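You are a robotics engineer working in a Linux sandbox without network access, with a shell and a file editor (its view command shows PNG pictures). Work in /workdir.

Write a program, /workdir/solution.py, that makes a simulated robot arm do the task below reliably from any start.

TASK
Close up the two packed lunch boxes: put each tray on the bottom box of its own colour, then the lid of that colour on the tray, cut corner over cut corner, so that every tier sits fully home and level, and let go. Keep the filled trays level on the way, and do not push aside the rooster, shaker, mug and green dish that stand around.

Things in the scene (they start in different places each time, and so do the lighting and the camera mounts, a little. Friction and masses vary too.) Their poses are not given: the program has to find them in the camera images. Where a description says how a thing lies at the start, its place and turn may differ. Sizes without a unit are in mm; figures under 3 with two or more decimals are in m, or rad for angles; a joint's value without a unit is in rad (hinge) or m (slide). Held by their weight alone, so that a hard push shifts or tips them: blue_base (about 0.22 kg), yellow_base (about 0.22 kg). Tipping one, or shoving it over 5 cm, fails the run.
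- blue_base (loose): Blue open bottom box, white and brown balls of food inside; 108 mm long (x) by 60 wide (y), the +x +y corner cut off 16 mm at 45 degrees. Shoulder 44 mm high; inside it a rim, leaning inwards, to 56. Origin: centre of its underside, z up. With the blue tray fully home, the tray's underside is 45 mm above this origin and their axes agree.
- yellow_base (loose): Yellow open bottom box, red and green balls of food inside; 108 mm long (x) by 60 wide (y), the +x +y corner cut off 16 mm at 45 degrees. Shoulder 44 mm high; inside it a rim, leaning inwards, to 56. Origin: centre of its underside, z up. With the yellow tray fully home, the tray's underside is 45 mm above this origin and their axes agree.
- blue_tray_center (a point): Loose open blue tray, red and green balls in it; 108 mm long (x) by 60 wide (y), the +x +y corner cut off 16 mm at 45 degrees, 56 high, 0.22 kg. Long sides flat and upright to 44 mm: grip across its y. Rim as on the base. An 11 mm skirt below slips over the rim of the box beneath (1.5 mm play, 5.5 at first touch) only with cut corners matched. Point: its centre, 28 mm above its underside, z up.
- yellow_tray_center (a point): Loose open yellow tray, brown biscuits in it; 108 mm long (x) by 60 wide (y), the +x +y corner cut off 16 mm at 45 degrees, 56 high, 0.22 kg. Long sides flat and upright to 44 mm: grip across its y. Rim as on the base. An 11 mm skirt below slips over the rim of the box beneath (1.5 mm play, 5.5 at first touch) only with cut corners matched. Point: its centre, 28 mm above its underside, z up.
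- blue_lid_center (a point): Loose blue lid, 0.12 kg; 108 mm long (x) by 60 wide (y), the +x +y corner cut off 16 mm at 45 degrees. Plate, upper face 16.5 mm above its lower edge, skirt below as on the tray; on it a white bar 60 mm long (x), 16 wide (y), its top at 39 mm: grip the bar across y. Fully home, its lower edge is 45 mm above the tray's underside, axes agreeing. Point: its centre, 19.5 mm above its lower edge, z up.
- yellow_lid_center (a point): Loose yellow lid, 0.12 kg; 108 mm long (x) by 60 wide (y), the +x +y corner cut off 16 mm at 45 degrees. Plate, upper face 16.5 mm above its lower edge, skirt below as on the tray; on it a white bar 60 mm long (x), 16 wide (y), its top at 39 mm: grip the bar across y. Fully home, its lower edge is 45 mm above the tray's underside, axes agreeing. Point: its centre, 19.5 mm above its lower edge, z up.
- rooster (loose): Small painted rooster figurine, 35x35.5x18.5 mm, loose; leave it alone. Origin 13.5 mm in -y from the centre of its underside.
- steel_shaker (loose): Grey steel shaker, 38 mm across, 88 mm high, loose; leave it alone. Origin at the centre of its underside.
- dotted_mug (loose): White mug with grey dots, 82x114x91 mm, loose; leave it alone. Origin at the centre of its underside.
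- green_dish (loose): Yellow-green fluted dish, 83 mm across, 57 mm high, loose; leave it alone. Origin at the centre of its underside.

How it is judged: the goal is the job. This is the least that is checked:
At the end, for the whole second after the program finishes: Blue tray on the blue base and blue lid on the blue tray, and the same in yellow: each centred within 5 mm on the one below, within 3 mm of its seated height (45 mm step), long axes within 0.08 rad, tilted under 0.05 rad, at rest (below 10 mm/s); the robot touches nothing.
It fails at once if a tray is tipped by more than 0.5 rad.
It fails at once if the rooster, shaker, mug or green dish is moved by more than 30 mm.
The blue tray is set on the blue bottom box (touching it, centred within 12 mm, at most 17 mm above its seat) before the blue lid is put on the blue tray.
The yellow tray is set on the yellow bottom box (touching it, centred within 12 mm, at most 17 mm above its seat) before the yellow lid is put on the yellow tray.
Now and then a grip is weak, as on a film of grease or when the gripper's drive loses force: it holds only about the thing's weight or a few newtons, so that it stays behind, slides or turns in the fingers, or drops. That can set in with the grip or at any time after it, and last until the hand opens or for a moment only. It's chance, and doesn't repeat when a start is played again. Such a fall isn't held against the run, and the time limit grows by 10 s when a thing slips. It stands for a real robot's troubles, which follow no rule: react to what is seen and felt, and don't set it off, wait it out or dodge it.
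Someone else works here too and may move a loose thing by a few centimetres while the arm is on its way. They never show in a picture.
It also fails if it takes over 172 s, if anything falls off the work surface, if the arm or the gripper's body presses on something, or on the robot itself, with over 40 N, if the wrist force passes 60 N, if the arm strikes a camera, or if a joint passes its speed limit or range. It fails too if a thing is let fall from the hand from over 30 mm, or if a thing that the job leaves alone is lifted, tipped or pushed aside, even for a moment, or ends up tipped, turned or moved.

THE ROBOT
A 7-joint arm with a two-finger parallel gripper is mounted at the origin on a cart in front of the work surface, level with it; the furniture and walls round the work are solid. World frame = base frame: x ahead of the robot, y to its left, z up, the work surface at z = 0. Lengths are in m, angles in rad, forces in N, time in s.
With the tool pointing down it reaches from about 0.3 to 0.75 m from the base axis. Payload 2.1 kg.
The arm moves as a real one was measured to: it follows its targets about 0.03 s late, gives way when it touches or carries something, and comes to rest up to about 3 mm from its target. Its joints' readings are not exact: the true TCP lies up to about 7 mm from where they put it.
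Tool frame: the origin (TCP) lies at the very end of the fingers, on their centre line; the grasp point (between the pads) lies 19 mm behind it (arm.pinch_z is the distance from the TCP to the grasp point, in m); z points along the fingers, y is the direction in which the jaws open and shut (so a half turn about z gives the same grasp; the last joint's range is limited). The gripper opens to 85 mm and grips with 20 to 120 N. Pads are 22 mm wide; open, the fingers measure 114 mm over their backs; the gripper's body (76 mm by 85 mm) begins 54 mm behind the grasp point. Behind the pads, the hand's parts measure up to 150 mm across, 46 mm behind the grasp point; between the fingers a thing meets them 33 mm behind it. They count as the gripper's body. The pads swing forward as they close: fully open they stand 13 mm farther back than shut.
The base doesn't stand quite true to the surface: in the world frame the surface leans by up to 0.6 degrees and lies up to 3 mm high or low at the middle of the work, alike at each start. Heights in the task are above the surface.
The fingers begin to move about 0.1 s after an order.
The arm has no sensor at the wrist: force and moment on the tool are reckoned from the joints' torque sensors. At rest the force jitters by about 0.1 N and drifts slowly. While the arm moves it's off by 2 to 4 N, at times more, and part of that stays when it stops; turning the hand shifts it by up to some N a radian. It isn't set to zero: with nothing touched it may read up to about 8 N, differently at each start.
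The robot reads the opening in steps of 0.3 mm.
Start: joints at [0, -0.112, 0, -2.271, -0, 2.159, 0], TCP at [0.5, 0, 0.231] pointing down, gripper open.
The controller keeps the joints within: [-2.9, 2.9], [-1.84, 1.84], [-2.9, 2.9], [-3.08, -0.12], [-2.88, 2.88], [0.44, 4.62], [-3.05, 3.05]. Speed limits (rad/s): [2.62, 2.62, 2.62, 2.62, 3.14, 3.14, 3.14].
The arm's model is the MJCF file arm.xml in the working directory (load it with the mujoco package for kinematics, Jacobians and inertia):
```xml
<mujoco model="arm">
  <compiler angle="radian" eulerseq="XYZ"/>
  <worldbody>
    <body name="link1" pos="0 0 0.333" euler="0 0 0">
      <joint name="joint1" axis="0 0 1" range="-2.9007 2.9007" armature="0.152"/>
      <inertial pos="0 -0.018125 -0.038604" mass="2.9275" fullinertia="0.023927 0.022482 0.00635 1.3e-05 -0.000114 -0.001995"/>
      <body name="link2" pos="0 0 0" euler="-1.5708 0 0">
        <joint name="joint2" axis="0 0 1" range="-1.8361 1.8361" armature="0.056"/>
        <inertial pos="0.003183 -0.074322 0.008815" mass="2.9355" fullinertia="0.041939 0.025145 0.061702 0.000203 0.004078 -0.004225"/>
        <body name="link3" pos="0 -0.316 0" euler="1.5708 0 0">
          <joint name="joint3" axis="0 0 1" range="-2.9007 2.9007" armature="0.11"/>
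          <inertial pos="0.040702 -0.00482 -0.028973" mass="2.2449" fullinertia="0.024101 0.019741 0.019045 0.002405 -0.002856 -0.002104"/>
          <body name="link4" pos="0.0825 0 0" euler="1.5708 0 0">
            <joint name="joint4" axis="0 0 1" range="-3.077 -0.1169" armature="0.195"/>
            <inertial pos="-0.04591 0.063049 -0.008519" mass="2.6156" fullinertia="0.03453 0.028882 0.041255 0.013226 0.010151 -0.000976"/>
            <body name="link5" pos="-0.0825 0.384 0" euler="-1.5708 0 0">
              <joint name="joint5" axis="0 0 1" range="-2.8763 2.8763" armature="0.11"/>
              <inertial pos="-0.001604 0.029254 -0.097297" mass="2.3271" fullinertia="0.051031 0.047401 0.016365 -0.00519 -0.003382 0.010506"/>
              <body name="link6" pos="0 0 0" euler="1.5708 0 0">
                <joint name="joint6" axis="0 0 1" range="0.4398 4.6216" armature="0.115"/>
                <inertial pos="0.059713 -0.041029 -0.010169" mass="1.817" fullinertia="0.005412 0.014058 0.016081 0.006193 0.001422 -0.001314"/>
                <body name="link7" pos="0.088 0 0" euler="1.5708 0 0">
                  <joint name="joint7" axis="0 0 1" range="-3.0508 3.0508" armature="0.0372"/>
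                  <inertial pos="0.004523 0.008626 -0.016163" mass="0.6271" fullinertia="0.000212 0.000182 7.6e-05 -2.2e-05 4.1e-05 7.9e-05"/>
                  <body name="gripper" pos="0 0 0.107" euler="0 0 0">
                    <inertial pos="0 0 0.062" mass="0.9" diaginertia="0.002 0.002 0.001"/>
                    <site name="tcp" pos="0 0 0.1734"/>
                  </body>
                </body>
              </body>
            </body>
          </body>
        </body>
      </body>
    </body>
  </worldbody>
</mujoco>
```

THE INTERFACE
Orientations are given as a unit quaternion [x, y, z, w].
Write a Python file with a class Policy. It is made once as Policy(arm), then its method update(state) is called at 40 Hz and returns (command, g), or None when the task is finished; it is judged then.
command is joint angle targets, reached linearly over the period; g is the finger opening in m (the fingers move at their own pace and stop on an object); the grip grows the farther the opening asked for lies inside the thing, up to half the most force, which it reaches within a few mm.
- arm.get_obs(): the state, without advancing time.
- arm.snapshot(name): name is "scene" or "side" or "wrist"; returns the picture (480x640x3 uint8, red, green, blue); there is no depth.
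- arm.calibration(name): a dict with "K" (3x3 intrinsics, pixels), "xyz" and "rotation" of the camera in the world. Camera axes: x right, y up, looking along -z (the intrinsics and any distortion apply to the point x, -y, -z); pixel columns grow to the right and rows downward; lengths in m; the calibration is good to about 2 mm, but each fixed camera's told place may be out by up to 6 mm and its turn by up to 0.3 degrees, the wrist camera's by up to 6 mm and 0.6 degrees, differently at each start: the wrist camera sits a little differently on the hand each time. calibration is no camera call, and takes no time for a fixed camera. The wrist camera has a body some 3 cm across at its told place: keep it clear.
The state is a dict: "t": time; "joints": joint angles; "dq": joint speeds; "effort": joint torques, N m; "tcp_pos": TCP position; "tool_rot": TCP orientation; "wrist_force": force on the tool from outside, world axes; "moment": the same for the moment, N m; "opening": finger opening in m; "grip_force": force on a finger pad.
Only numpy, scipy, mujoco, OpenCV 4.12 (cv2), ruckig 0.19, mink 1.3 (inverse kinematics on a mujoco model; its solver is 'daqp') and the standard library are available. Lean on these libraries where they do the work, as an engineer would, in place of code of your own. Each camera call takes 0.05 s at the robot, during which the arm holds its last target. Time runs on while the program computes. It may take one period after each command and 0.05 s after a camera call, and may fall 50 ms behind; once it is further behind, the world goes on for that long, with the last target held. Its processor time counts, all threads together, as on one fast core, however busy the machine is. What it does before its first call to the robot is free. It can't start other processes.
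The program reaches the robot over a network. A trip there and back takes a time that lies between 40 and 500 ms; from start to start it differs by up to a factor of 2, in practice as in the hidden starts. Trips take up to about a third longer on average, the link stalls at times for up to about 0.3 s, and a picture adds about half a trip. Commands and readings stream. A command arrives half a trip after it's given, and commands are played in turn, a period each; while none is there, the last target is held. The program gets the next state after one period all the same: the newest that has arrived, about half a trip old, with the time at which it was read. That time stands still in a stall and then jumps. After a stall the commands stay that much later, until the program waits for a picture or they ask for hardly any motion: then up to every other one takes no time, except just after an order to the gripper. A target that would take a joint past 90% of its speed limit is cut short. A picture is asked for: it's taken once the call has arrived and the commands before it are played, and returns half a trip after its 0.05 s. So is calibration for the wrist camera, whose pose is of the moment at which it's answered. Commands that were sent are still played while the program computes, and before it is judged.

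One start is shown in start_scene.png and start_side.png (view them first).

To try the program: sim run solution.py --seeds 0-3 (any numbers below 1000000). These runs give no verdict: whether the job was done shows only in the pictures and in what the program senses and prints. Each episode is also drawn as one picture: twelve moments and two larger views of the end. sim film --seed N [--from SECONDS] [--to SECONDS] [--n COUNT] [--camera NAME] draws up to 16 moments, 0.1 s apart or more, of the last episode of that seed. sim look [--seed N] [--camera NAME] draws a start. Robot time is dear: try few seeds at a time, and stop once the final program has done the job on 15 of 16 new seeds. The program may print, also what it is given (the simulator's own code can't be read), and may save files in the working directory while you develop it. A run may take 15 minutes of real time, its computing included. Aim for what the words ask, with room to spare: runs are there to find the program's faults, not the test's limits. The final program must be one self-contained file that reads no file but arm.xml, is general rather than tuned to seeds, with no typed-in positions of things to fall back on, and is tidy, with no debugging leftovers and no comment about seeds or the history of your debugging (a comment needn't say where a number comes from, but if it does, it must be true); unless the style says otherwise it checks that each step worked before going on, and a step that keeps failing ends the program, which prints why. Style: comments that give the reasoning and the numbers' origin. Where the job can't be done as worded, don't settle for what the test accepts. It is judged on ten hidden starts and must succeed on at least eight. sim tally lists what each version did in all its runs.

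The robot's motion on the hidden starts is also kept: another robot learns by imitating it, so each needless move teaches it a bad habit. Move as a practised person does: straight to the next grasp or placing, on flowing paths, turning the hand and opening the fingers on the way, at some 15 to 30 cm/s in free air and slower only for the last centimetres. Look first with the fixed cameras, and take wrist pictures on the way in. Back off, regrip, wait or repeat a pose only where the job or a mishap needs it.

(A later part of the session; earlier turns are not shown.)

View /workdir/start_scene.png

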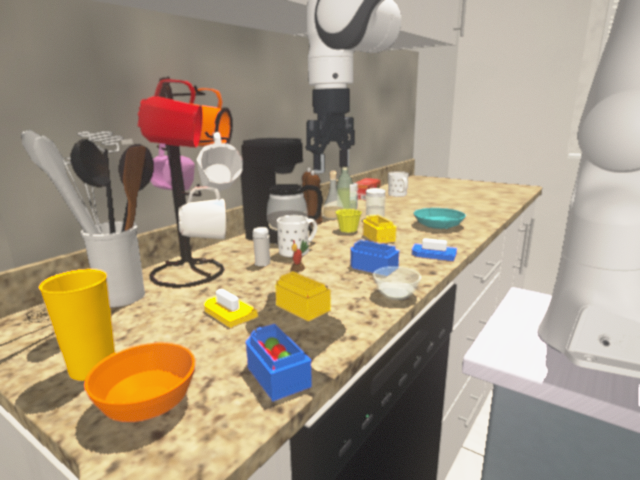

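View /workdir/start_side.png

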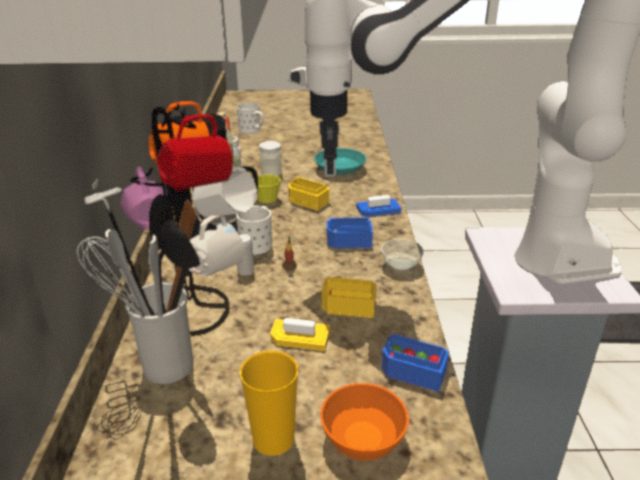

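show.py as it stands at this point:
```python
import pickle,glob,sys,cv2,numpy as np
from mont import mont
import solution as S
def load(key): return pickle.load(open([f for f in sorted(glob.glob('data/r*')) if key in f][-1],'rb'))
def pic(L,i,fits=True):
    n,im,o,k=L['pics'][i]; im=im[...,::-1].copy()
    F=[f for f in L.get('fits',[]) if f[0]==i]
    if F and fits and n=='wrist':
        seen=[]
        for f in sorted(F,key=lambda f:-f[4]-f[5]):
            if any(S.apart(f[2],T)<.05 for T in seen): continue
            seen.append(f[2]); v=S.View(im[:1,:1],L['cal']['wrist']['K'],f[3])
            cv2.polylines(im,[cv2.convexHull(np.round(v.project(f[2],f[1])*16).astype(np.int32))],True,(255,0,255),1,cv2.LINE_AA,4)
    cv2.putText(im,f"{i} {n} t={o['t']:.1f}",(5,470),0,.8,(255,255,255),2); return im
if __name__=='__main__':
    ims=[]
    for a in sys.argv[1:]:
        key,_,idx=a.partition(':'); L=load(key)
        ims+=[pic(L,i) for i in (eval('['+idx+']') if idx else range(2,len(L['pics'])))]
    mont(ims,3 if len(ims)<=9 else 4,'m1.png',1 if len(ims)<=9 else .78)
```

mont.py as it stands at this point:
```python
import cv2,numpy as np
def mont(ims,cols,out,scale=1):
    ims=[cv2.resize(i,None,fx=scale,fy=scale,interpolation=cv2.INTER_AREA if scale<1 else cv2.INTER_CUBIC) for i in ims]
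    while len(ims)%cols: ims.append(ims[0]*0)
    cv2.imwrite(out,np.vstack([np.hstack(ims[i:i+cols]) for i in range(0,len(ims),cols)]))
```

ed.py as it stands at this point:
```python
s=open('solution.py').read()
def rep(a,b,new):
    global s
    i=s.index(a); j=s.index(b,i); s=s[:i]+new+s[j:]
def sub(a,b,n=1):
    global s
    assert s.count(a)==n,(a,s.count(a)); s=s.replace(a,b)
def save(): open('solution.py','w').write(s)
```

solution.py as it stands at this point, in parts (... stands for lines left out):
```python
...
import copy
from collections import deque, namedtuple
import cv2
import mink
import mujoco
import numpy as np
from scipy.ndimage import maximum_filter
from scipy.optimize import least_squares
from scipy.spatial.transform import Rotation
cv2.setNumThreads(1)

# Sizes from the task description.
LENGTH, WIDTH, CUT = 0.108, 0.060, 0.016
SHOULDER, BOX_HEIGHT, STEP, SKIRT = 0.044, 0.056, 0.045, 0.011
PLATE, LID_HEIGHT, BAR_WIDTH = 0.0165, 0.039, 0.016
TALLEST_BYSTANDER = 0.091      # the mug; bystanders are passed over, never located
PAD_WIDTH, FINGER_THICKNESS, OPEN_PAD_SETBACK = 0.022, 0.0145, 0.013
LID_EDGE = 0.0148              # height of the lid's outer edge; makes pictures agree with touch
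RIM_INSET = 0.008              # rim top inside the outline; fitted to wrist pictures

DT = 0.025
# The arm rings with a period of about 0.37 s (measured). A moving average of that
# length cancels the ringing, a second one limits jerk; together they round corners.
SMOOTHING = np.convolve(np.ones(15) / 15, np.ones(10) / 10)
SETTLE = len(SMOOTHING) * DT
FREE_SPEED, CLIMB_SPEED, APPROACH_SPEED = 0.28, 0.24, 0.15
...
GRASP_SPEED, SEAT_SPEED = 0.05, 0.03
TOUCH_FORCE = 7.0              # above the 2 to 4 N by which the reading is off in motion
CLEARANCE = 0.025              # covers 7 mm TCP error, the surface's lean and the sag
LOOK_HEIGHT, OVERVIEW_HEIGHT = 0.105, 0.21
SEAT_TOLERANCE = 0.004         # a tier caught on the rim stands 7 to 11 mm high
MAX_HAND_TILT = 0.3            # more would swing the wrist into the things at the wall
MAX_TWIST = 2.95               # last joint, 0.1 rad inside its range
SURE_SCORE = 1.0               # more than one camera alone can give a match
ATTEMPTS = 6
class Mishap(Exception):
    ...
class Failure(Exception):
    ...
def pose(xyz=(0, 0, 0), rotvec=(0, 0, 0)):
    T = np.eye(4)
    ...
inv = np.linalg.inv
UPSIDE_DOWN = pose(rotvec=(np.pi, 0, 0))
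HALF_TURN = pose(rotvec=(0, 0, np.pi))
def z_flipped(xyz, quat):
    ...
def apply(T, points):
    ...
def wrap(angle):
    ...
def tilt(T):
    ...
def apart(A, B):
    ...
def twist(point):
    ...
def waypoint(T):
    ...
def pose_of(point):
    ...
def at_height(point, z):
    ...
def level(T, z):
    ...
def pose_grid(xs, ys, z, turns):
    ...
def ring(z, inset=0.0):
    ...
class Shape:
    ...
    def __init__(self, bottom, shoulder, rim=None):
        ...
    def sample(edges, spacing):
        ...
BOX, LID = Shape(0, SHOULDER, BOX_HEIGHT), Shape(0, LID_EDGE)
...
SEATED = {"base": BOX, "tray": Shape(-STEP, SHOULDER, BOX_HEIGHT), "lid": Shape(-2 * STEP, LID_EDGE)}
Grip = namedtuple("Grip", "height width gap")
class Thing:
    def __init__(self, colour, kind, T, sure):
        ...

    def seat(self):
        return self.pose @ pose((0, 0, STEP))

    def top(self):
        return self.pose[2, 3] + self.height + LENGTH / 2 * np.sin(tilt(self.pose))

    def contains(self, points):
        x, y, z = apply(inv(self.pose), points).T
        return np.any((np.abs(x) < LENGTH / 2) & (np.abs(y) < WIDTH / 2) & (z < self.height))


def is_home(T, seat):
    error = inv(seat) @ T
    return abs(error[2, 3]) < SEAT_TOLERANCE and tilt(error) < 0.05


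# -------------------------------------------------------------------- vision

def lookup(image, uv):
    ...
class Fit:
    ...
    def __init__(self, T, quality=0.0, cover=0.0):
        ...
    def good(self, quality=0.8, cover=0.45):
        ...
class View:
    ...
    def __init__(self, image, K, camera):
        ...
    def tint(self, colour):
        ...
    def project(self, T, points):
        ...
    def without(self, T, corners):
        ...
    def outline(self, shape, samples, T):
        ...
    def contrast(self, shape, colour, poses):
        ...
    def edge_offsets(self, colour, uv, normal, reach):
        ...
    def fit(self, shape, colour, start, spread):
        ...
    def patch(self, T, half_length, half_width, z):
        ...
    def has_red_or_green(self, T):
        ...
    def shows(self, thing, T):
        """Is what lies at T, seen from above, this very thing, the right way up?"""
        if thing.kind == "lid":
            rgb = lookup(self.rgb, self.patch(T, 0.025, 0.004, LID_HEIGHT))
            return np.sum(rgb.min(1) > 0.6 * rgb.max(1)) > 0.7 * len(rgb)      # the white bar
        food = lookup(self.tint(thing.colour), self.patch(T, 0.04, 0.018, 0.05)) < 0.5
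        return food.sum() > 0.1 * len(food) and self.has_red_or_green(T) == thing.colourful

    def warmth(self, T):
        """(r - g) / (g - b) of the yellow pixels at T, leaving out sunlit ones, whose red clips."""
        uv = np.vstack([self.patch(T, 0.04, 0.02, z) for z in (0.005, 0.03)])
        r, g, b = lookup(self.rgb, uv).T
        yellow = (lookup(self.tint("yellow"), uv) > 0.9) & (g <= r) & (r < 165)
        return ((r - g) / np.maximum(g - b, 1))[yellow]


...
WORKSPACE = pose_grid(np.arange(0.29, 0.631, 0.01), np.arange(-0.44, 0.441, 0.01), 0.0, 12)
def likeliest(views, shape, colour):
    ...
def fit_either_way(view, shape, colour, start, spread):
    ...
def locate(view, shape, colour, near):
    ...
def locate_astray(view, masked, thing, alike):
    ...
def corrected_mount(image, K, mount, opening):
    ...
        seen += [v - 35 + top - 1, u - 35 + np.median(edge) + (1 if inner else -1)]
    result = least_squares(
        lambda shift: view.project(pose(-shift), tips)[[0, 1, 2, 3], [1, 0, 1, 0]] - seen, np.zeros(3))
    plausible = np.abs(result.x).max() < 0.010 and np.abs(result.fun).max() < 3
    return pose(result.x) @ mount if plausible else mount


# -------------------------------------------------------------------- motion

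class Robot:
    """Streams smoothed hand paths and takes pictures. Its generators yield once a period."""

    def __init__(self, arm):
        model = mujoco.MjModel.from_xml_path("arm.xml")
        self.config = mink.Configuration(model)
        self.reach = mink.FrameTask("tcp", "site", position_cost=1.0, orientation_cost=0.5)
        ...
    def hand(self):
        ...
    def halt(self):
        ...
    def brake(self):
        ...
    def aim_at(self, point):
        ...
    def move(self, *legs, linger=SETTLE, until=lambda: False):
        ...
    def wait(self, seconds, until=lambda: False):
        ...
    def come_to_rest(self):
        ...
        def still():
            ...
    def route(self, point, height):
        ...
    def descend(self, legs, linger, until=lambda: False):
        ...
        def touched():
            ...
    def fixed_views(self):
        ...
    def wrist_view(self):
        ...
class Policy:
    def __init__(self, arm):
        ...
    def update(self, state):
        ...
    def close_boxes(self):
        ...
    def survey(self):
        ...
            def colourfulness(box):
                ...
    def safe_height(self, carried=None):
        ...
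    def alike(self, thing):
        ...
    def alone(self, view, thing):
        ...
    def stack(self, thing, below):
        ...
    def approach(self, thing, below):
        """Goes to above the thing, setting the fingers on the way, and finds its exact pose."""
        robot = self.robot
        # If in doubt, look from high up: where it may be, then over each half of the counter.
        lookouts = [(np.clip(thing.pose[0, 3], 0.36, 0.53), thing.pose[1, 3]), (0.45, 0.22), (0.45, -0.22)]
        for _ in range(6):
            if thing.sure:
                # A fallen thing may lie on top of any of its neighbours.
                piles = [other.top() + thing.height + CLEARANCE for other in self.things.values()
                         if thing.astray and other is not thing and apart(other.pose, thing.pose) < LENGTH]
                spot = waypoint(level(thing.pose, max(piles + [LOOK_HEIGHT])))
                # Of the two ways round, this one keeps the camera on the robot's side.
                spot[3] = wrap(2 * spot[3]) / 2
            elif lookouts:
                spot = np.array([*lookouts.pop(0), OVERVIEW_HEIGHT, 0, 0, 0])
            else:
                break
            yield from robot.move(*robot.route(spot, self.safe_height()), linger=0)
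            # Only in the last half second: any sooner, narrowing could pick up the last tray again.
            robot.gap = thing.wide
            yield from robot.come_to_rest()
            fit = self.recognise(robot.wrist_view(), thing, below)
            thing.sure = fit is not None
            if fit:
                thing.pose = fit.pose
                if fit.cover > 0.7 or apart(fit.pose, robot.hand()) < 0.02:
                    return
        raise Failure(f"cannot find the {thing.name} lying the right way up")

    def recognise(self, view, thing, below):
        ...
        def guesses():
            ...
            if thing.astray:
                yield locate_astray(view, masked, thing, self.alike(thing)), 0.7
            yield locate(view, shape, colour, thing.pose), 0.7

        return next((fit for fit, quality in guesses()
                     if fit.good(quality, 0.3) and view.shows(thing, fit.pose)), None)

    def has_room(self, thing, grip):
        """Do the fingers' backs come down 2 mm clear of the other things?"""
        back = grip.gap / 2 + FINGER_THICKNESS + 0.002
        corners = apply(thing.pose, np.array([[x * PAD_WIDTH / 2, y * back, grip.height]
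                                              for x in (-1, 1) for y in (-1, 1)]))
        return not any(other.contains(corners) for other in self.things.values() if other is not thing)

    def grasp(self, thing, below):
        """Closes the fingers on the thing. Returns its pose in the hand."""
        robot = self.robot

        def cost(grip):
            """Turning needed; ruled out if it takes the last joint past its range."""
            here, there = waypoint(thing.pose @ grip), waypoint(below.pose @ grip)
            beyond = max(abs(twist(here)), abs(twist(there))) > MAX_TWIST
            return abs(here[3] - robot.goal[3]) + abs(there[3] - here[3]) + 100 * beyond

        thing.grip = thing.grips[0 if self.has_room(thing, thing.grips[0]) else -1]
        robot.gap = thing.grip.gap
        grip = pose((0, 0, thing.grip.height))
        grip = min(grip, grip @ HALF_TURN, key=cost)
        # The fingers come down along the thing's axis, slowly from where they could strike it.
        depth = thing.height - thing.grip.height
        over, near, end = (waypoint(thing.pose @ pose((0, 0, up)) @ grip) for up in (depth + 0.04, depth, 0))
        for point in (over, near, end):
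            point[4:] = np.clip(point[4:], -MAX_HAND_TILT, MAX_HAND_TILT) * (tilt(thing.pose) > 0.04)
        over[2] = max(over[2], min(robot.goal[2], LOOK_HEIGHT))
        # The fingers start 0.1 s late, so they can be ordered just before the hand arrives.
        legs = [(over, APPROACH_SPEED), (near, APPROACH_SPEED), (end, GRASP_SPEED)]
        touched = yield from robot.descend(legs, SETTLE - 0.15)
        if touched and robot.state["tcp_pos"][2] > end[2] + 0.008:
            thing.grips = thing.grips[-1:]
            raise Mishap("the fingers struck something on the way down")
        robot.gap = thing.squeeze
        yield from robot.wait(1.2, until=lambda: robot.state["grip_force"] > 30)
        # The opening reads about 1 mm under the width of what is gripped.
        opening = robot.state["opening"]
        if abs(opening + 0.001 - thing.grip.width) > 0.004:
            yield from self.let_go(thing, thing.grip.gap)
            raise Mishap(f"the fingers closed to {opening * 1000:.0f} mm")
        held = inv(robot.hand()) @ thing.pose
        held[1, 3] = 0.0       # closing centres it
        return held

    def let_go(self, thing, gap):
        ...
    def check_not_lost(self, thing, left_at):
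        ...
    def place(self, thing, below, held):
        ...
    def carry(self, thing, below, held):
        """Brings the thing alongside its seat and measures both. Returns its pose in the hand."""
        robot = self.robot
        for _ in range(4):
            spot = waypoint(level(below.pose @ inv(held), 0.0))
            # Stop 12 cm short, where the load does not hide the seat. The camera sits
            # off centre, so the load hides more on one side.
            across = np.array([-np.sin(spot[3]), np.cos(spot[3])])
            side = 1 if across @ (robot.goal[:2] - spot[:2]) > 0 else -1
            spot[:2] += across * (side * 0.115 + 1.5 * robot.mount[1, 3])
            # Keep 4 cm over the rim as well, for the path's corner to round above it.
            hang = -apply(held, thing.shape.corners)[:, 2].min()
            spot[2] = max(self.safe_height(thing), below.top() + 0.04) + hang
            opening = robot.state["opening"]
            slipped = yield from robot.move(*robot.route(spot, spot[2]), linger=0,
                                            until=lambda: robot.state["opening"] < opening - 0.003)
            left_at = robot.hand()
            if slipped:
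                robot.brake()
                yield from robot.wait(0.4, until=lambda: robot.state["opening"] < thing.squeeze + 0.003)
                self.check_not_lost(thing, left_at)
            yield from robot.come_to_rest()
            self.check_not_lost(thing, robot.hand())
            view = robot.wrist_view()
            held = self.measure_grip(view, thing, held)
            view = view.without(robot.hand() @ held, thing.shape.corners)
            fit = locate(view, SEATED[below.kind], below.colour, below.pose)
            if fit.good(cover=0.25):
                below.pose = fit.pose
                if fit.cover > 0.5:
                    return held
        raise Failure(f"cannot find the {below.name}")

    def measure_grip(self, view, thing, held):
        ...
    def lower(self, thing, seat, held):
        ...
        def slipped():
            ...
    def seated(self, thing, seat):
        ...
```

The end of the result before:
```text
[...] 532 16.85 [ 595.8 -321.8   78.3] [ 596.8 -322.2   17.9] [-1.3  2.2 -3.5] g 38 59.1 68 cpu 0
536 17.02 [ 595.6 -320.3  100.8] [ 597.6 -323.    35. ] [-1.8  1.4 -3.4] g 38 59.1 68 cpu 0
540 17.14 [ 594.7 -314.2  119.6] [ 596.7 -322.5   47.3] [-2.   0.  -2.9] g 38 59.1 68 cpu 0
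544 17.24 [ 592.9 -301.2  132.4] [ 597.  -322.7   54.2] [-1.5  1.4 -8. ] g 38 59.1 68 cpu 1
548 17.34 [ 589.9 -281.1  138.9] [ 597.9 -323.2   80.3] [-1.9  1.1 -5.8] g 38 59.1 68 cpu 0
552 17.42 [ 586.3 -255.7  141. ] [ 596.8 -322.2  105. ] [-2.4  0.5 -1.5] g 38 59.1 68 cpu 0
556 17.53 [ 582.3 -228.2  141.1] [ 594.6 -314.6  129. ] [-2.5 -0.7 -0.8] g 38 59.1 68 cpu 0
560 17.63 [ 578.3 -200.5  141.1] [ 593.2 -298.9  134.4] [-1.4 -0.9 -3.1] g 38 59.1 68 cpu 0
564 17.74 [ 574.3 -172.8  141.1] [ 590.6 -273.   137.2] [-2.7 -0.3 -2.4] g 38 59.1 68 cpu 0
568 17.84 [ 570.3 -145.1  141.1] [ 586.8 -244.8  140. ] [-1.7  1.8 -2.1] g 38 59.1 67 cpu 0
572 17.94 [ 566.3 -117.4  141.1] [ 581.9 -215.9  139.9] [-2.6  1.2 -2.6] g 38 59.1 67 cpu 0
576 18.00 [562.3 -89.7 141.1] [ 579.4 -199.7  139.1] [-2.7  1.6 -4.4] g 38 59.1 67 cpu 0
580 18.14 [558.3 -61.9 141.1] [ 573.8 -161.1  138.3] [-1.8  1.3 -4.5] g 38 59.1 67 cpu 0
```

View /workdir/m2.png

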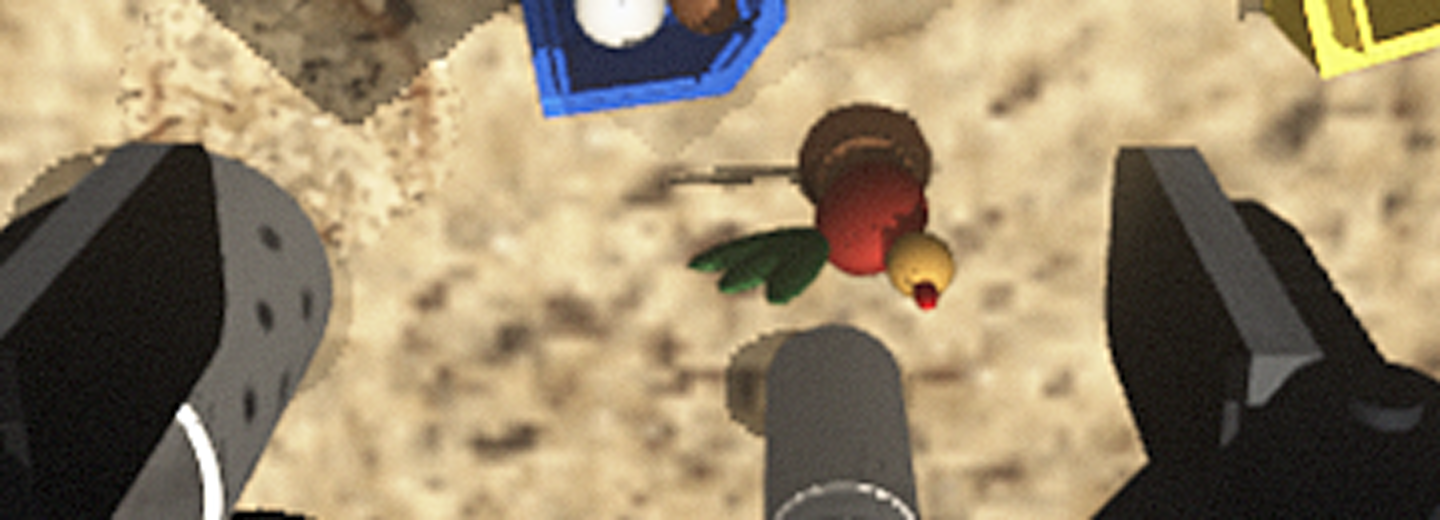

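```bash
cd /workdir && cat > t14.py <<'E'
from show import *
np.set_printoptions(precision=2,suppress=True,linewidth=200)
ims=[]
for f in sorted(glob.glob('data/r*')):
    L=pickle.load(open(f,'rb'))
    for i,(n,im,o,k) in enumerate(L['pics']):
        if i<3 or n!='wrist' or o['grip_force']>10: continue
        F=[x for x in L.get('fits',[]) if x[0]==i and abs(x[2][2,3])<.01 and x[5]>.7 and np.linalg.norm(x[2][:2,3]-o['tcp_pos'][:2])<.04]
        if not F: continue
        x=max(F,key=lambda x:x[4]); T=x[2]
        v=S.View(im,L['cal']['wrist']['K'],x[3]).without(T,x[1])
        gap=.072 if len(x[1])>10 else .032
        uv=v.patch(T,.014,gap/2+.0175,.056); col=(np.maximum(S.lookup(v.tint('yellow'),uv),S.lookup(v.tint('blue'),uv))>.5).sum()
        uv=v.patch(T,.02,.078,0); r,g,b=S.lookup(v.rgb,uv).T; s=np.sort((r-b)/(r+1))
        print(f[-8:-4],i,'tray' if gap>.05 else 'lid ',col,len(s),s[[0,4,len(s)//2]], int(r.max()))
E
python t14.py; python - <<'E'
import cv2,numpy as np,pickle,glob
for key,i,box in (('0873',9,(520,325,560,350)),('0873',9,(590,380,630,420)),('6585',2,(190,310,208,350)),('6585',2,(325,360,350,390))):
    L=pickle.load(open(glob.glob(f'/workdir/data/r*{key}.pkl')[0],'rb')); p=L['pics'][i][1][box[1]:box[3],box[0]:box[2]].reshape(-1,3).astype(float)
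    print(p.mean(0).round(), np.percentile((p[:,0]-p[:,2])/(p[:,0]+1),[10,50,90]).round(2))
E
python - <<'E'
import cv2,numpy as np,sys
sys.path.insert(0,'/workdir')
from mont import mont
ims=[]
for s in range(24):
    im=cv2.imread(f'/workdir/looks/wrist_{s}.png'); f=cv2.blur(im,(3,3)).astype(float); g=(f[...,2]-f[...,0])/(f[...,2]+1)
    o=im.copy(); o[(g<.13)&(f[...,2]>40)]=(255,0,255); ims.append(o[120:440,40:520])
mont(ims,6,'/workdir/m1.png',.66)
E
```

View /workdir/m1.png

```text
6562 3 tray 0 105 [0.19 0.22 0.34] 253
7413 3 tray 0 89 [0.26 0.27 0.38] 249
3733 3 tray 0 105 [0.21 0.22 0.35] 251
3733 6 tray 0 105 [0.29 0.3  0.35] 237
8019 3 tray 0 105 [0.33 0.33 0.37] 221
8019 6 tray 0 105 [0.29 0.31 0.35] 235
4109 3 tray 0 105 [0.23 0.3  0.37] 251
4109 6 tray 0 89 [0.3  0.34 0.38] 237
1674 3 tray 0 105 [0.27 0.29 0.38] 248
1674 6 tray 0 97 [0.17 0.26 0.38] 251
5358 3 tray 0 105 [0.32 0.34 0.37] 220
5358 6 tray 0 105 [0.28 0.31 0.35] 235
5358 9 lid  0 126 [0.22 0.25 0.36] 246
5358 12 lid  0 126 [0.31 0.32 0.36] 228
3533 3 tray 0 105 [0.21 0.23 0.34] 250
3533 6 tray 0 105 [0.28 0.31 0.35] 238
3533 9 lid  0 126 [0.26 0.32 0.36] 228
3533 12 lid  0 126 [0.14 0.16 0.34] 253
7865 3 tray 0 105 [0.27 0.29 0.38] 248
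7865 6 tray 0 95 [0.18 0.26 0.38] 251
7865 9 lid  0 126 [0.21 0.24 0.38] 253
7865 12 lid  0 126 [0.24 0.27 0.38] 249
3710 3 tray 0 105 [0.23 0.31 0.37] 251
3710 6 tray 0 87 [0.3  0.34 0.38] 237
3710 9 lid  0 126 [0.26 0.32 0.37] 247
3710 12 lid  0 126 [0.26 0.29 0.38] 245
0369 3 tray 0 105 [-1.    0.27  0.36] 229
0369 6 tray 0 105 [0.29 0.32 0.35] 222
0369 7 tray 0 105 [0.31 0.32 0.36] 216
0369 8 tray 0 105 [0.3  0.32 0.36] 217
0369 11 lid  0 126 [0.3  0.31 0.35] 217
0369 14 lid  0 126 [0.29 0.3  0.34] 227
8591 3 tray 0 105 [0.31 0.32 0.36] 223
8591 6 tray 0 105 [0.27 0.33 0.37] 244
8591 9 lid  0 126 [0.25 0.28 0.36] 247
8591 12 lid  0 126 [0.32 0.33 0.37] 230
1127 3 tray 0 105 [0.29 0.36 0.42] 251
1127 6 tray 0 87 [0.39 0.4  0.43] 174
1127 9 lid  0 126 [0.34 0.39 0.44] 160
1127 12 lid  0 126 [0.27 0.3  0.4 ] 249
1127 13 lid  0 126 [0.3  0.32 0.41] 247
4278 3 tray 0 105 [0.31 0.33 0.37] 233
4278 6 tray 0 105 [0.1  0.25 0.36] 246
4278 7 tray 0 105 [0.14 0.29 0.35] 239
4278 10 lid  0 126 [0.31 0.32 0.37] 230
4278 13 lid  0 126 [0.26 0.28 0.34] 238
8902 3 tray 0 105 [0.31 0.32 0.36] 224
8902 7 tray 0 105 [0.27 0.33 0.36] 242
8116 3 tray 0 97 [-0.27  0.36  0.4 ] 227
8116 5 tray 21 105 [0.3  0.33 0.39] 232
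8116 6 tray 21 105 [0.24 0.32 0.39] 231
8116 7 tray 21 105 [0.25 0.33 0.4 ] 232
8116 8 tray 21 105 [0.26 0.33 0.4 ] 232
2330 3 tray 0 93 [0.28 0.32 0.36] 235
2330 7 tray 0 105 [0.26 0.31 0.36] 227
2330 8 tray 0 105 [0.29 0.31 0.35] 230
2330 12 lid  0 126 [0.29 0.3  0.37] 235
0873 3 tray 0 105 [0.11 0.37 0.42] 233
0873 6 tray 0 84 [0.34 0.37 0.41] 222
0873 12 lid  0 126 [0.36 0.37 0.41] 233
6585 3 tray 0 105 [0.19 0.21 0.32] 249
6585 6 tray 6 105 [0.31 0.34 0.37] 208
6585 9 lid  0 126 [0.2  0.25 0.31] 238
6585 12 lid  0 126 [0.31 0.32 0.36] 232
3170 3 tray 0 105 [0.36 0.37 0.41] 208
3170 9 lid  0 126 [0.34 0.36 0.4 ] 210
3170 12 lid  0 126 [0.33 0.34 0.39] 229
[143. 131. 114.] [0.18 0.2  0.21]
[112. 102.  89.] [0.18 0.2  0.23]
[124. 116. 103.] [0.1  0.12 0.31]
[85. 79. 72.] [0.12 0.15 0.18]
```

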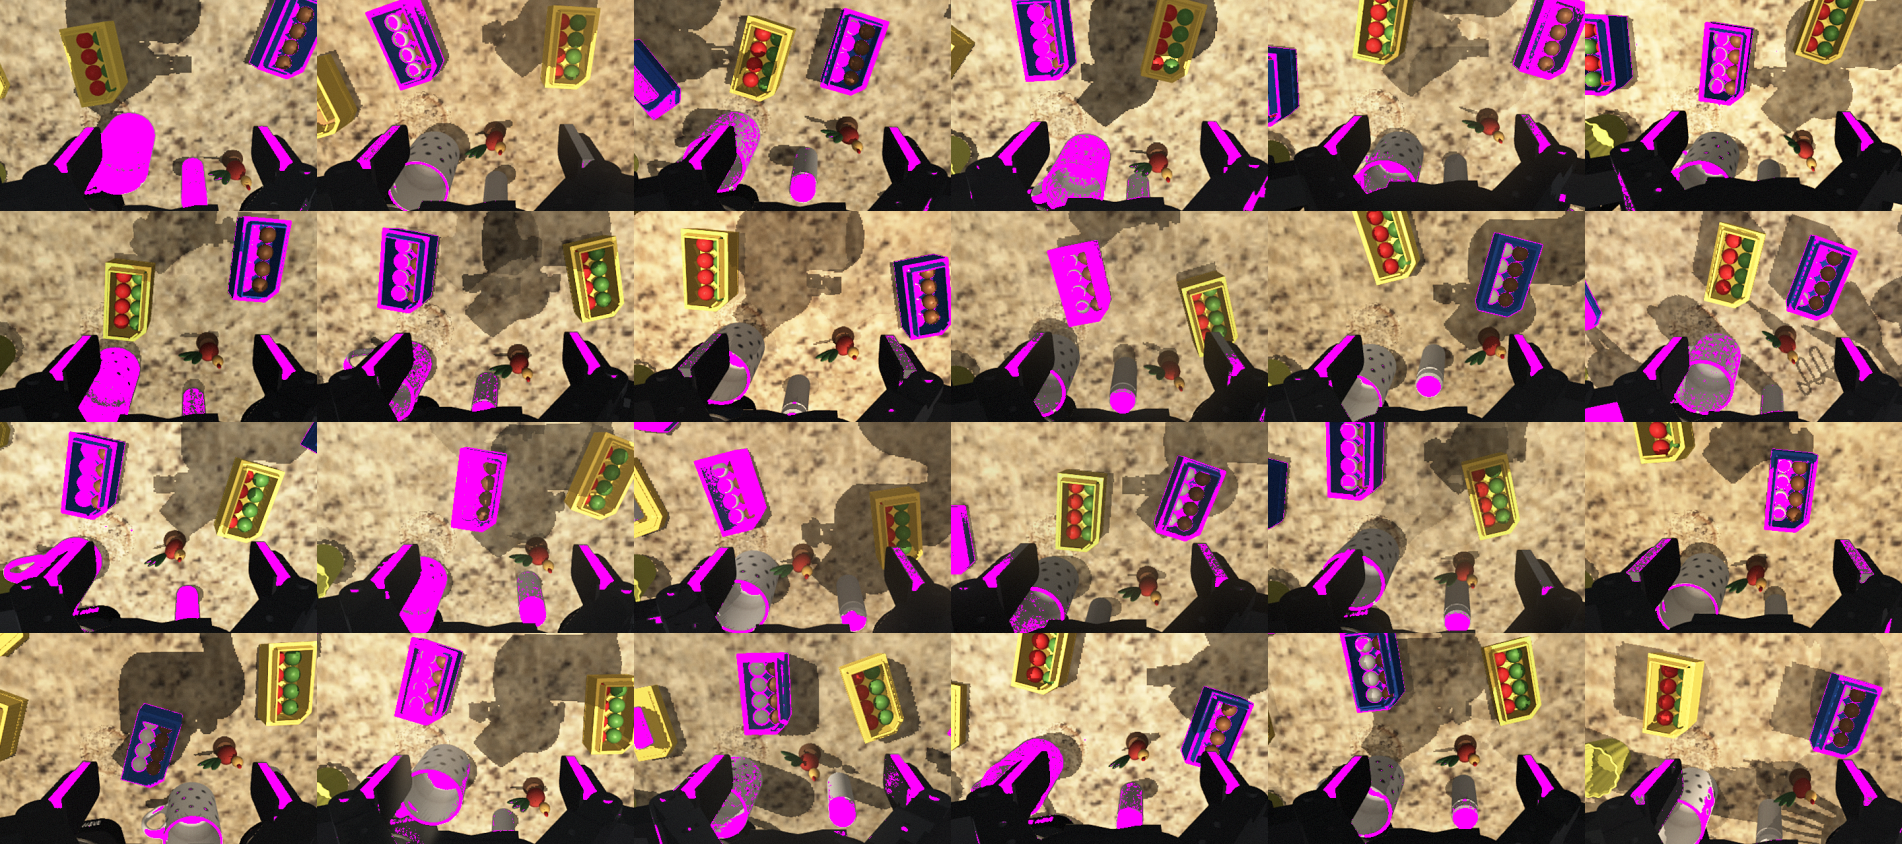

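```bash
cd /workdir && cat > e2.py <<'E'
from ed import *
rep('''
    def contains(self''','''

def is_home(''','')
rep("    def has_room(","    def grasp(","")
sub('''        thing.grip = thing.grips[0 if self.has_room(thing, thing.grips[0]) else -1]
''','')
sub('''            fit = self.recognise(robot.wrist_view(), thing, below)
''','''            view = robot.wrist_view()
            fit = self.recognise(view, thing, below)
''')
sub('''                if fit.cover > 0.7 or apart(fit.pose, robot.hand()) < 0.02:
                    return
''','''                if fit.cover > 0.7 or apart(fit.pose, robot.hand()) < 0.02:
                    thing.grip = thing.grips[-1 if view.crowded(thing) else 0]
                    return
''')
sub('''    def warmth(self, T):''','''    def crowded(self, thing):
        """Does anything stand within 3 mm of where the hand goes for the firmest grip?

        The dish and the boxes are coloured and reach the fingers. The mug and the shaker
        are grey and reach the knuckles; being upright, their foot shows how near they are.
        """
        view = self.without(thing.pose, thing.shape.corners)
        uv = view.patch(thing.pose, PAD_WIDTH / 2 + 0.003,
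                        thing.grips[0].gap / 2 + FINGER_THICKNESS + 0.003, BOX_HEIGHT)
        coloured = lookup(self.tint("yellow") + self.tint("blue"), uv) > 0.5
        # In sample pictures the mug read up to 0.23, the counter about 0.36 unless sunlit.
        r, _, b = lookup(self.rgb, view.patch(thing.pose, 0.02, KNUCKLES / 2 + 0.003, 0.0)).T
        grey = (r - b < 0.23 * r) & (r < 200)
        return coloured.sum() >= 3 or grey.sum() >= 6

    def warmth(self, T):''')
sub("PAD_WIDTH, FINGER_THICKNESS, OPEN_PAD_SETBACK = 0.022, 0.0145, 0.013\n","PAD_WIDTH, FINGER_THICKNESS, KNUCKLES, OPEN_PAD_SETBACK = 0.022, 0.0145, 0.150, 0.013\n")
rep("    seen = []\n    for inner","\n\n# -------------------------------------------------------------------- motion",'''    expected = view.project(np.eye(4), tips)
    rows, columns = [], []
    for inner, (u, v) in zip((-1, 0), np.round(expected[::2]).astype(int)):
        patch = cv2.GaussianBlur(image[v - 35:v + 65, u - 35:u + 36], (3, 3), 0).max(2)
        dark = (patch < np.percentile(patch, 5) + 22).astype(np.uint8)
        _, labels, stats, _ = cv2.connectedComponentsWithStats(
            cv2.morphologyEx(dark, cv2.MORPH_OPEN, np.ones((5, 5))))
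        pad = labels == stats[1:, cv2.CC_STAT_AREA].argmax() + 1
        top = pad.any(1).argmax()
        edge = [np.flatnonzero(row)[inner] for row in pad[top + 12:top + 30] if row.any()]
        if not edge:
            return mount
        rows.append(v - 35 + top - 1)
        columns.append(u - 35 + np.median(edge) + (1 if inner else -1))
    # Glare on a tip can only lower its top row, so the higher pad speaks for both.
    rows = expected[::2, 1] + np.min(rows - expected[::2, 1])

    def error(shift):
        uv = view.project(pose(-shift), tips)
        return np.r_[uv[::2, 1] - rows, uv[1::2, 0] - columns]

    shift = least_squares(error, np.zeros(3)).x
    return pose(shift) @ mount if np.abs(shift).max() < 0.010 else mount
''')
save()
E
python e2.py; cat > t15.py <<'E'
from show import *
import sol_v10 as O
np.set_printoptions(precision=1,suppress=True,linewidth=200)
n=0
for f in sorted(glob.glob('data/r*')):
    L=pickle.load(open(f,'rb')); _,im,o,_=L['pics'][2]; c=L['cal']['wrist']
    m=S.inv(S.z_flipped(o['tcp_pos'],o['tool_rot']))@S.z_flipped(c['xyz'],c['rotation'])
    print(f[-8:-4],*[(M.corrected_mount(im,c['K'],m,o['opening'])-m)[:3,3]*1000 for M in (O,S)])
    for i,(nm,im,o,k) in enumerate(L['pics']):
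        if i<3 or nm!='wrist' or o['grip_force']>10: continue
        F=[x for x in L.get('fits',[]) if x[0]==i and abs(x[2][2,3])<.01 and x[5]>.7 and np.linalg.norm(x[2][:2,3]-o['tcp_pos'][:2])<.04]
        if not F: continue
        x=max(F,key=lambda x:x[4]); n+=1
        if S.View(im,c['K'],x[3]).crowded(S.Thing('blue','tray' if len(x[1])>10 else 'lid',x[2],1)): print('   crowded',i)
print(n)
E
python t15.py
```

```text
5440 [-4.4  4.7 -2.7] [-4.2  4.7 -2.7]
6562 [-1.6  0.5 -4.5] [-1.3  0.5 -4.4]
7413 [ 2.4 -0.8  0.5] [ 2.4 -0.8  0.5]
0491 [-6.5 -0.1 -0.4] [-6.2 -0.1 -0.3]
943s [-1.1  0.7  2.9] [-0.7  0.7  3. ]
009s [-6.8 -1.1  0.5] [-6.7 -1.1  0.6]
775s [-2.4 -1.  -6. ] [-2.2 -1.  -5.9]
065s [-2.5 -2.3 -3.8] [-2.4 -2.3 -3.8]
470s [-5.  -0.7 -2.3] [-4.8 -0.7 -2.2]
031s [-1.3  6.1 -5. ] [-1.1  6.1 -5. ]
625s [ 1.4  1.7 -5.5] [ 1.7  1.7 -5.4]
690s [-5.2  1.7 -4.3] [-5.1  1.7 -4.2]
828s [-2.3  5.1 -7.2] [-1.4  5.1 -6.9]
535s [-0.5  0.5 -2.6] [-0.3  0.5 -2.6]
284s [-3.2  0.2 -6.8] [-3.1  0.2 -6.8]
3733 [-1.6  0.5 -4.5] [-1.3  0.5 -4.4]
8019 [-6.5 -0.1 -0.4] [-6.2 -0.1 -0.3]
4109 [-1.1  0.7  2.9] [-0.7  0.7  3. ]
1674 [ 2.4 -0.8  0.5] [ 2.4 -0.8  0.5]
5358 [-6.5 -0.1 -0.4] [-6.2 -0.1 -0.3]
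3533 [-1.6  0.5 -4.5] [-1.3  0.5 -4.4]
7865 [ 2.4 -0.8  0.5] [ 2.4 -0.8  0.5]
3710 [-1.1  0.7  2.9] [-0.7  0.7  3. ]
0369 [-2.4 -1.  -6. ] [-2.2 -1.  -5.9]
8591 [-2.5  2.2 -2.5] [-2.3  2.2 -2.5]
1127 [-3.4  2.6 -3.1] [-2.9  2.6 -3. ]
4278 [-2.2 -1.8 -2.8] [-2.1 -1.8 -2.8]
8902 [-2.5  2.2 -2.5] [-2.3  2.2 -2.5]
8116 [-5.6  4.5  1.6] [-5.4  4.5  1.6]
   crowded 5
   crowded 6
   crowded 7
   crowded 8
2330 [-6.8 -1.1  0.5] [-6.7 -1.1  0.6]
0873 [-3.2  0.2 -6.8] [-3.1  0.2 -6.8]
6585 [0. 0. 0.] [-4.9  3.7  0.4]
   crowded 6
3170 [-5.4  0.2 -4.3] [-5.   0.2 -4.2]
67
```

```bash
cd /workdir && cat solution.py wrap.py > dev.py; (cat solution.py wrap.py; echo "View.crowded = lambda s, t: True") > high.py; (cat solution.py wrap.py inject.py; echo "PLAN=[('lower',0.02),('none',),('none',),('none',)]") > drop.py; sim run dev.py --seeds 61; sim run high.py --seeds 26; sim run drop.py --seeds 10; sim tally | tail -4
```

```text
seed 61: ran (43.54 s, 1.31 s of it while the program computed)
  peaks (forces smoothed over 0.04 s; joint_speed as a share of its limit): {'wrist_N': 10.86, 'joint_speed': 0.62}; upsets: ['blue_tray was moved 24 mm at 3.0 s']
  printed:
    data/r1799218247462881760.pkl
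    [0.8]     corrected_mount [-0.0049  0.0037  0.0004]
    [4.2]     locate blue [532.1 310.6   1.8  20.9  -0.2  -0.3] q 1.00 0.88 moved 31
    [8.7]     measure_grip [  1.   -0.2 -12.5  -0.   -1.5  -0.3] was [  0.8   0.  -12.    0.1  -0.3  -0.4] q 0.96 0.44
    [8.7]     locate blue [517.4 -22.9   0.8  14.5  -0.9  -0.3] q 1.00 1.00 moved 1
    [10.7]     descend True meas-end [-1.  -0.   5.9] [-2.1 -0.3  8. ]
    [11.4]     seated True [ 0.6 -0.5  0.9 -0.  -1.4 -1.2] q 1.00 0.61
    [13.9]     locate yellow [ 589.7 -322.8    3.7   70.1    0.2   -0.3] q 1.00 1.00 moved 10
    [18.5]     measure_grip [  0.6  -0.1 -43.8  -0.5   0.5  -0.3] was [  0.6   0.  -43.5  -0.1   0.2  -0.1] q 1.00 0.55
    [18.5]     locate yellow [503.7 149.3   2.4  31.7   0.    0.1] q 0.98 0.98 moved 1
    [20.6]     descend True meas-end [-0.8 -1.2  3.8] [-0.6  0.1  7.7]
    [21.4]     seated True [-0.4 -0.5 -1.4  0.2 -1.5  1. ] q 1.00 0.85
    [23.5]     locate blue [395.5 336.    0.  -68.8  -0.1   0.1] q 1.00 0.93 moved 8
    [27.9]     measure_grip [ -0.    0.2 -21.4  -0.   -1.    0.1] was [  0.1   0.  -21.    0.3  -0.3   0.1] q 1.00 0.68
    [27.9]     locate blue [516.5 -22.5  44.9  14.7  -1.9  -1.5] q 1.00 1.00 moved 1
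    [29.8]     descend True meas-end [-0.8  0.2  6.1] [-4.2 -0.3 12.7]
    [30.5]     seated True [ 0.2  1.   0.7 -0.2 -0.8 -2.1] q 0.99 0.57
    [33.3]     locate yellow [ 409.3 -352.9    0.6  -40.8   -0.1   -0. ] q 1.00 0.90 moved 12
    [38.6]     measure_grip [ -0.4   0.1 -20.    0.1  -1.7   0.1] was [  0.5   0.  -21.2   0.2  -0.1   0.1] q 1.00 0.67
    [38.6]     locate yellow [503.6 148.9  45.5  32.   -0.6   1.2] q 1.00 1.00 moved 0
    [40.5]     descend True meas-end [ 0.1 -1.1  5.6] [-1.3 -1.   7.1]
    [41.2]     seated True [-0.5 -1.6  0.1 -0.5 -0.4  1.8] q 0.94 0.53
    [42.0] Both lunch boxes are closed.
seed 61 drawn, picture: /workdir/pics/film_37_61.png
1 run
seed 26: ran (42.68 s, 1.53 s of it while the program computed)
  peaks (forces smoothed over 0.04 s; joint_speed as a share of its limit): {'wrist_N': 11.44, 'joint_speed': 0.46}
  printed:
    data/r1799218338404832532.pkl
    [0.7]     corrected_mount [-0.0069  0.002  -0.0028]
    [4.5]     locate yellow [ 563.6 -359.8    3.4  -31.    -0.3    0. ] q 1.00 1.00 moved 20
    [8.2]     measure_grip [  0.7  -0.1 -44.1  -0.   -1.    0. ] was [  0.7   0.  -43.5  -0.1  -0.4   0.1] q 0.89 0.50
    [8.2]     locate yellow [562.8 -79.2   1.2 -23.4  -0.5  -0.4] q 0.98 0.98 moved 1
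    [10.0]     descend True meas-end [-0.9  0.2  5.9] [-4.1 -0.7 13.1]
    [10.7]     seated True [-0.   0.   1.2 -0.2  0.4  0.5] q 0.98 0.83
    [13.6]     locate blue [524.1 351.5   1.6  65.3  -0.7  -0.4] q 1.00 1.00 moved 9
    [17.4]     measure_grip [  0.6  -0.3 -43.9  -0.2  -0.6  -0.6] was [  0.7   0.  -43.8  -0.1  -0.7  -0.3] q 1.00 0.59
    [17.4]     locate blue [526.1  55.4   1.3  13.8  -0.4  -0.5] q 1.00 1.00 moved 2
    [19.6]     descend True meas-end [-0.5 -0.7  5.1] [-2.6  0.7  7.2]
    [20.2]     seated True [ 1.  -0.5  0.9 -0.1 -2.2  0.9] q 1.00 0.84
    [22.6]     locate blue [368.4 321.9  -0.1  -6.5  -0.4  -0. ] q 1.00 1.00 moved 12
    [26.8]     measure_grip [  0.9  -0.1 -29.4  -0.5  -1.5   0. ] was [  0.6   0.  -28.8  -0.   -0.5   0.1] q 1.00 0.69
    [26.8]     locate blue [525.1  55.2  46.2  14.4  -2.5   0.2] q 1.00 1.00 moved 1
    [28.9]     descend True meas-end [-0.2 -0.7  4.8] [-0.8  0.5  7.7]
    [29.6]     seated True [ 0.8 -0.9 -1.  -0.1 -1.5  0.8] q 0.98 0.75
    [32.6]     locate yellow [ 406.4 -339.7    0.8   44.9    0.3   -0.3] q 1.00 0.92 moved 21
    [36.9]     measure_grip [ -0.6  -0.3 -28.3  -0.1  -1.3  -0.1] was [  0.4   0.  -28.9  -0.1   0.3  -0.1] q 0.95 0.66
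    [36.9]     locate yellow [562.9 -79.5  46.  -23.    0.2   0.2] q 0.99 0.99 moved 1
    [38.8]     descend True meas-end [-0.3 -0.7  6.1] [-2.   0.9  8. ]
    [39.5]     seated False [ 0.5 -0.2  4.  -1.3  0.6  1. ] q 0.79 0.60
    [39.5] yellow lid: not fully home after letting go
    [40.6]     locate yellow [562.9 -80.5  91.7 -23.6   0.4   0.1] q 0.97 0.96 moved 1
    [41.2] Both lunch boxes are closed.
seed 26 drawn, picture: /workdir/pics/film_38_26.png
1 run
seed 10: ran (47.79 s, 1.84 s of it while the program computed)
  peaks (forces smoothed over 0.04 s; joint_speed as a share of its limit): {'wrist_N': 13.23, 'joint_speed': 0.37}
  printed:
    data/r1799218448904801531.pkl
    [0.7]     corrected_mount [-0.0054  0.0045  0.0016]
    [4.6]     locate yellow [ 566.6 -349.1    3.5  -22.9   -0.2    0.1] q 1.00 1.00 moved 11
    [9.6]     measure_grip [  0.9   0.1 -12.2   0.1  -1.2   0.1] was [  0.9   0.  -11.9  -0.1  -0.3   0.2] q 0.99 0.46
    [9.6]     locate yellow [450.3 -80.8   0.4  24.7  -0.3   0. ] q 0.99 0.88 moved 1
    [9.6] INJECT yellow tray [ 472. -175.  128.]
    [10.2]     descend False meas-end [ 17.1 -66.8  75.2] [-0.2  0.6  3.2]
    [10.5] yellow tray: slipped out of the fingers
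    [11.7]     locate yellow [ 432.3 -125.1   40.6 -136.     0.1    1.9] q 0.43 0.43 moved 48
    [11.7]     locate yellow [ 461.7 -147.9    0.5   28.4   -0.1   -0.1] q 0.93 0.84 moved 5
    [15.2]     measure_grip [  0.2  -0.3 -44.2   0.1  -0.3  -0.1] was [  0.2   0.  -44.    0.2  -0.2   0.1] q 1.00 0.55
    [15.2]     locate yellow [450.4 -80.8   0.3  24.6  -0.3  -0.3] q 0.99 0.99 moved 0
    [17.0]     descend True meas-end [-0.9 -0.1  5.1] [-4.2 -1.1 14.7]
    [17.6]     seated True [ 0.2 -0.1  0.4  0.1 -2.1  0.4] q 1.00 0.84
    [19.9]     locate blue [ 356.4 -351.5    0.8   -4.6   -0.4   -0. ] q 1.00 1.00 moved 13
    [24.7]     measure_grip [  0.7  -0.1 -12.7  -0.   -1.   -0.2] was [  0.8   0.  -12.2  -0.1  -0.5   0.1] q 1.00 0.46
    [24.7]     locate blue [501.3  84.9  -0.  -23.9  -0.4   0.2] q 1.00 0.90 moved 1
    [26.7]     descend True meas-end [-0.8 -0.8  6.2] [-7.1 -1.7 18.1]
    [27.5]     seated True [-0.  -0.3  1.5 -0.2 -0.2  0.8] q 1.00 0.63
    [29.9]     locate blue [516.1 288.9   1.5 -33.   -0.2  -0. ] q 0.99 0.97 moved 1
    [33.7]     measure_grip [  1.   -0.1 -21.2   0.5  -1.7  -0.2] was [  0.6   0.  -21.1   0.1  -0.5  -0.2] q 1.00 0.67
    [33.7]     locate blue [500.8  84.4  46.1 -24.3  -0.9   0.1] q 1.00 1.00 moved 1
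    [35.5]     descend True meas-end [-0.7 -0.9  4.5] [-3.4  0.3 11.9]
    [36.0]     seated True [ 0.7 -0.5 -0.9 -0.2  0.1  1.7] q 1.00 0.53
    [38.4]     locate yellow [380.9 359.2  -0.5   7.7  -0.1  -0.1] q 0.99 0.95 moved 1
    [43.0]     measure_grip [  1.   -0.1 -20.9   0.6  -1.5  -0.1] was [  1.    0.  -21.    0.3  -0.3  -0.1] q 0.98 0.65
    [43.0]     locate yellow [450.7 -80.5  44.5  24.7  -1.6   0.6] q 0.98 0.98 moved 1
    [44.9]     descend True meas-end [-0.6 -0.6  5.9] [-3.  -0.1 10.2]
    [45.5]     seated True [-0.8 -0.7  0.7 -0.1 -0.2  1.5] q 0.99 0.55
    [46.4] Both lunch boxes are closed.
seed 10 drawn, picture: /workdir/pics/film_39_10.png
1 run
version 12, dev.py: 1 runs, on seeds 61; peak wrist force 11 N, highest fall 0 mm, largest shift of a thing to be left alone 0 mm
version 13, high.py: 1 runs, on seeds 26; peak wrist force 11 N, highest fall 0 mm, largest shift of a thing to be left alone 0 mm
version 14, drop.py: 1 runs, on seeds 10; peak wrist force 13 N, highest fall 95 mm, largest shift of a thing to be left alone 0 mm
The program as it stands hasn't run.
```

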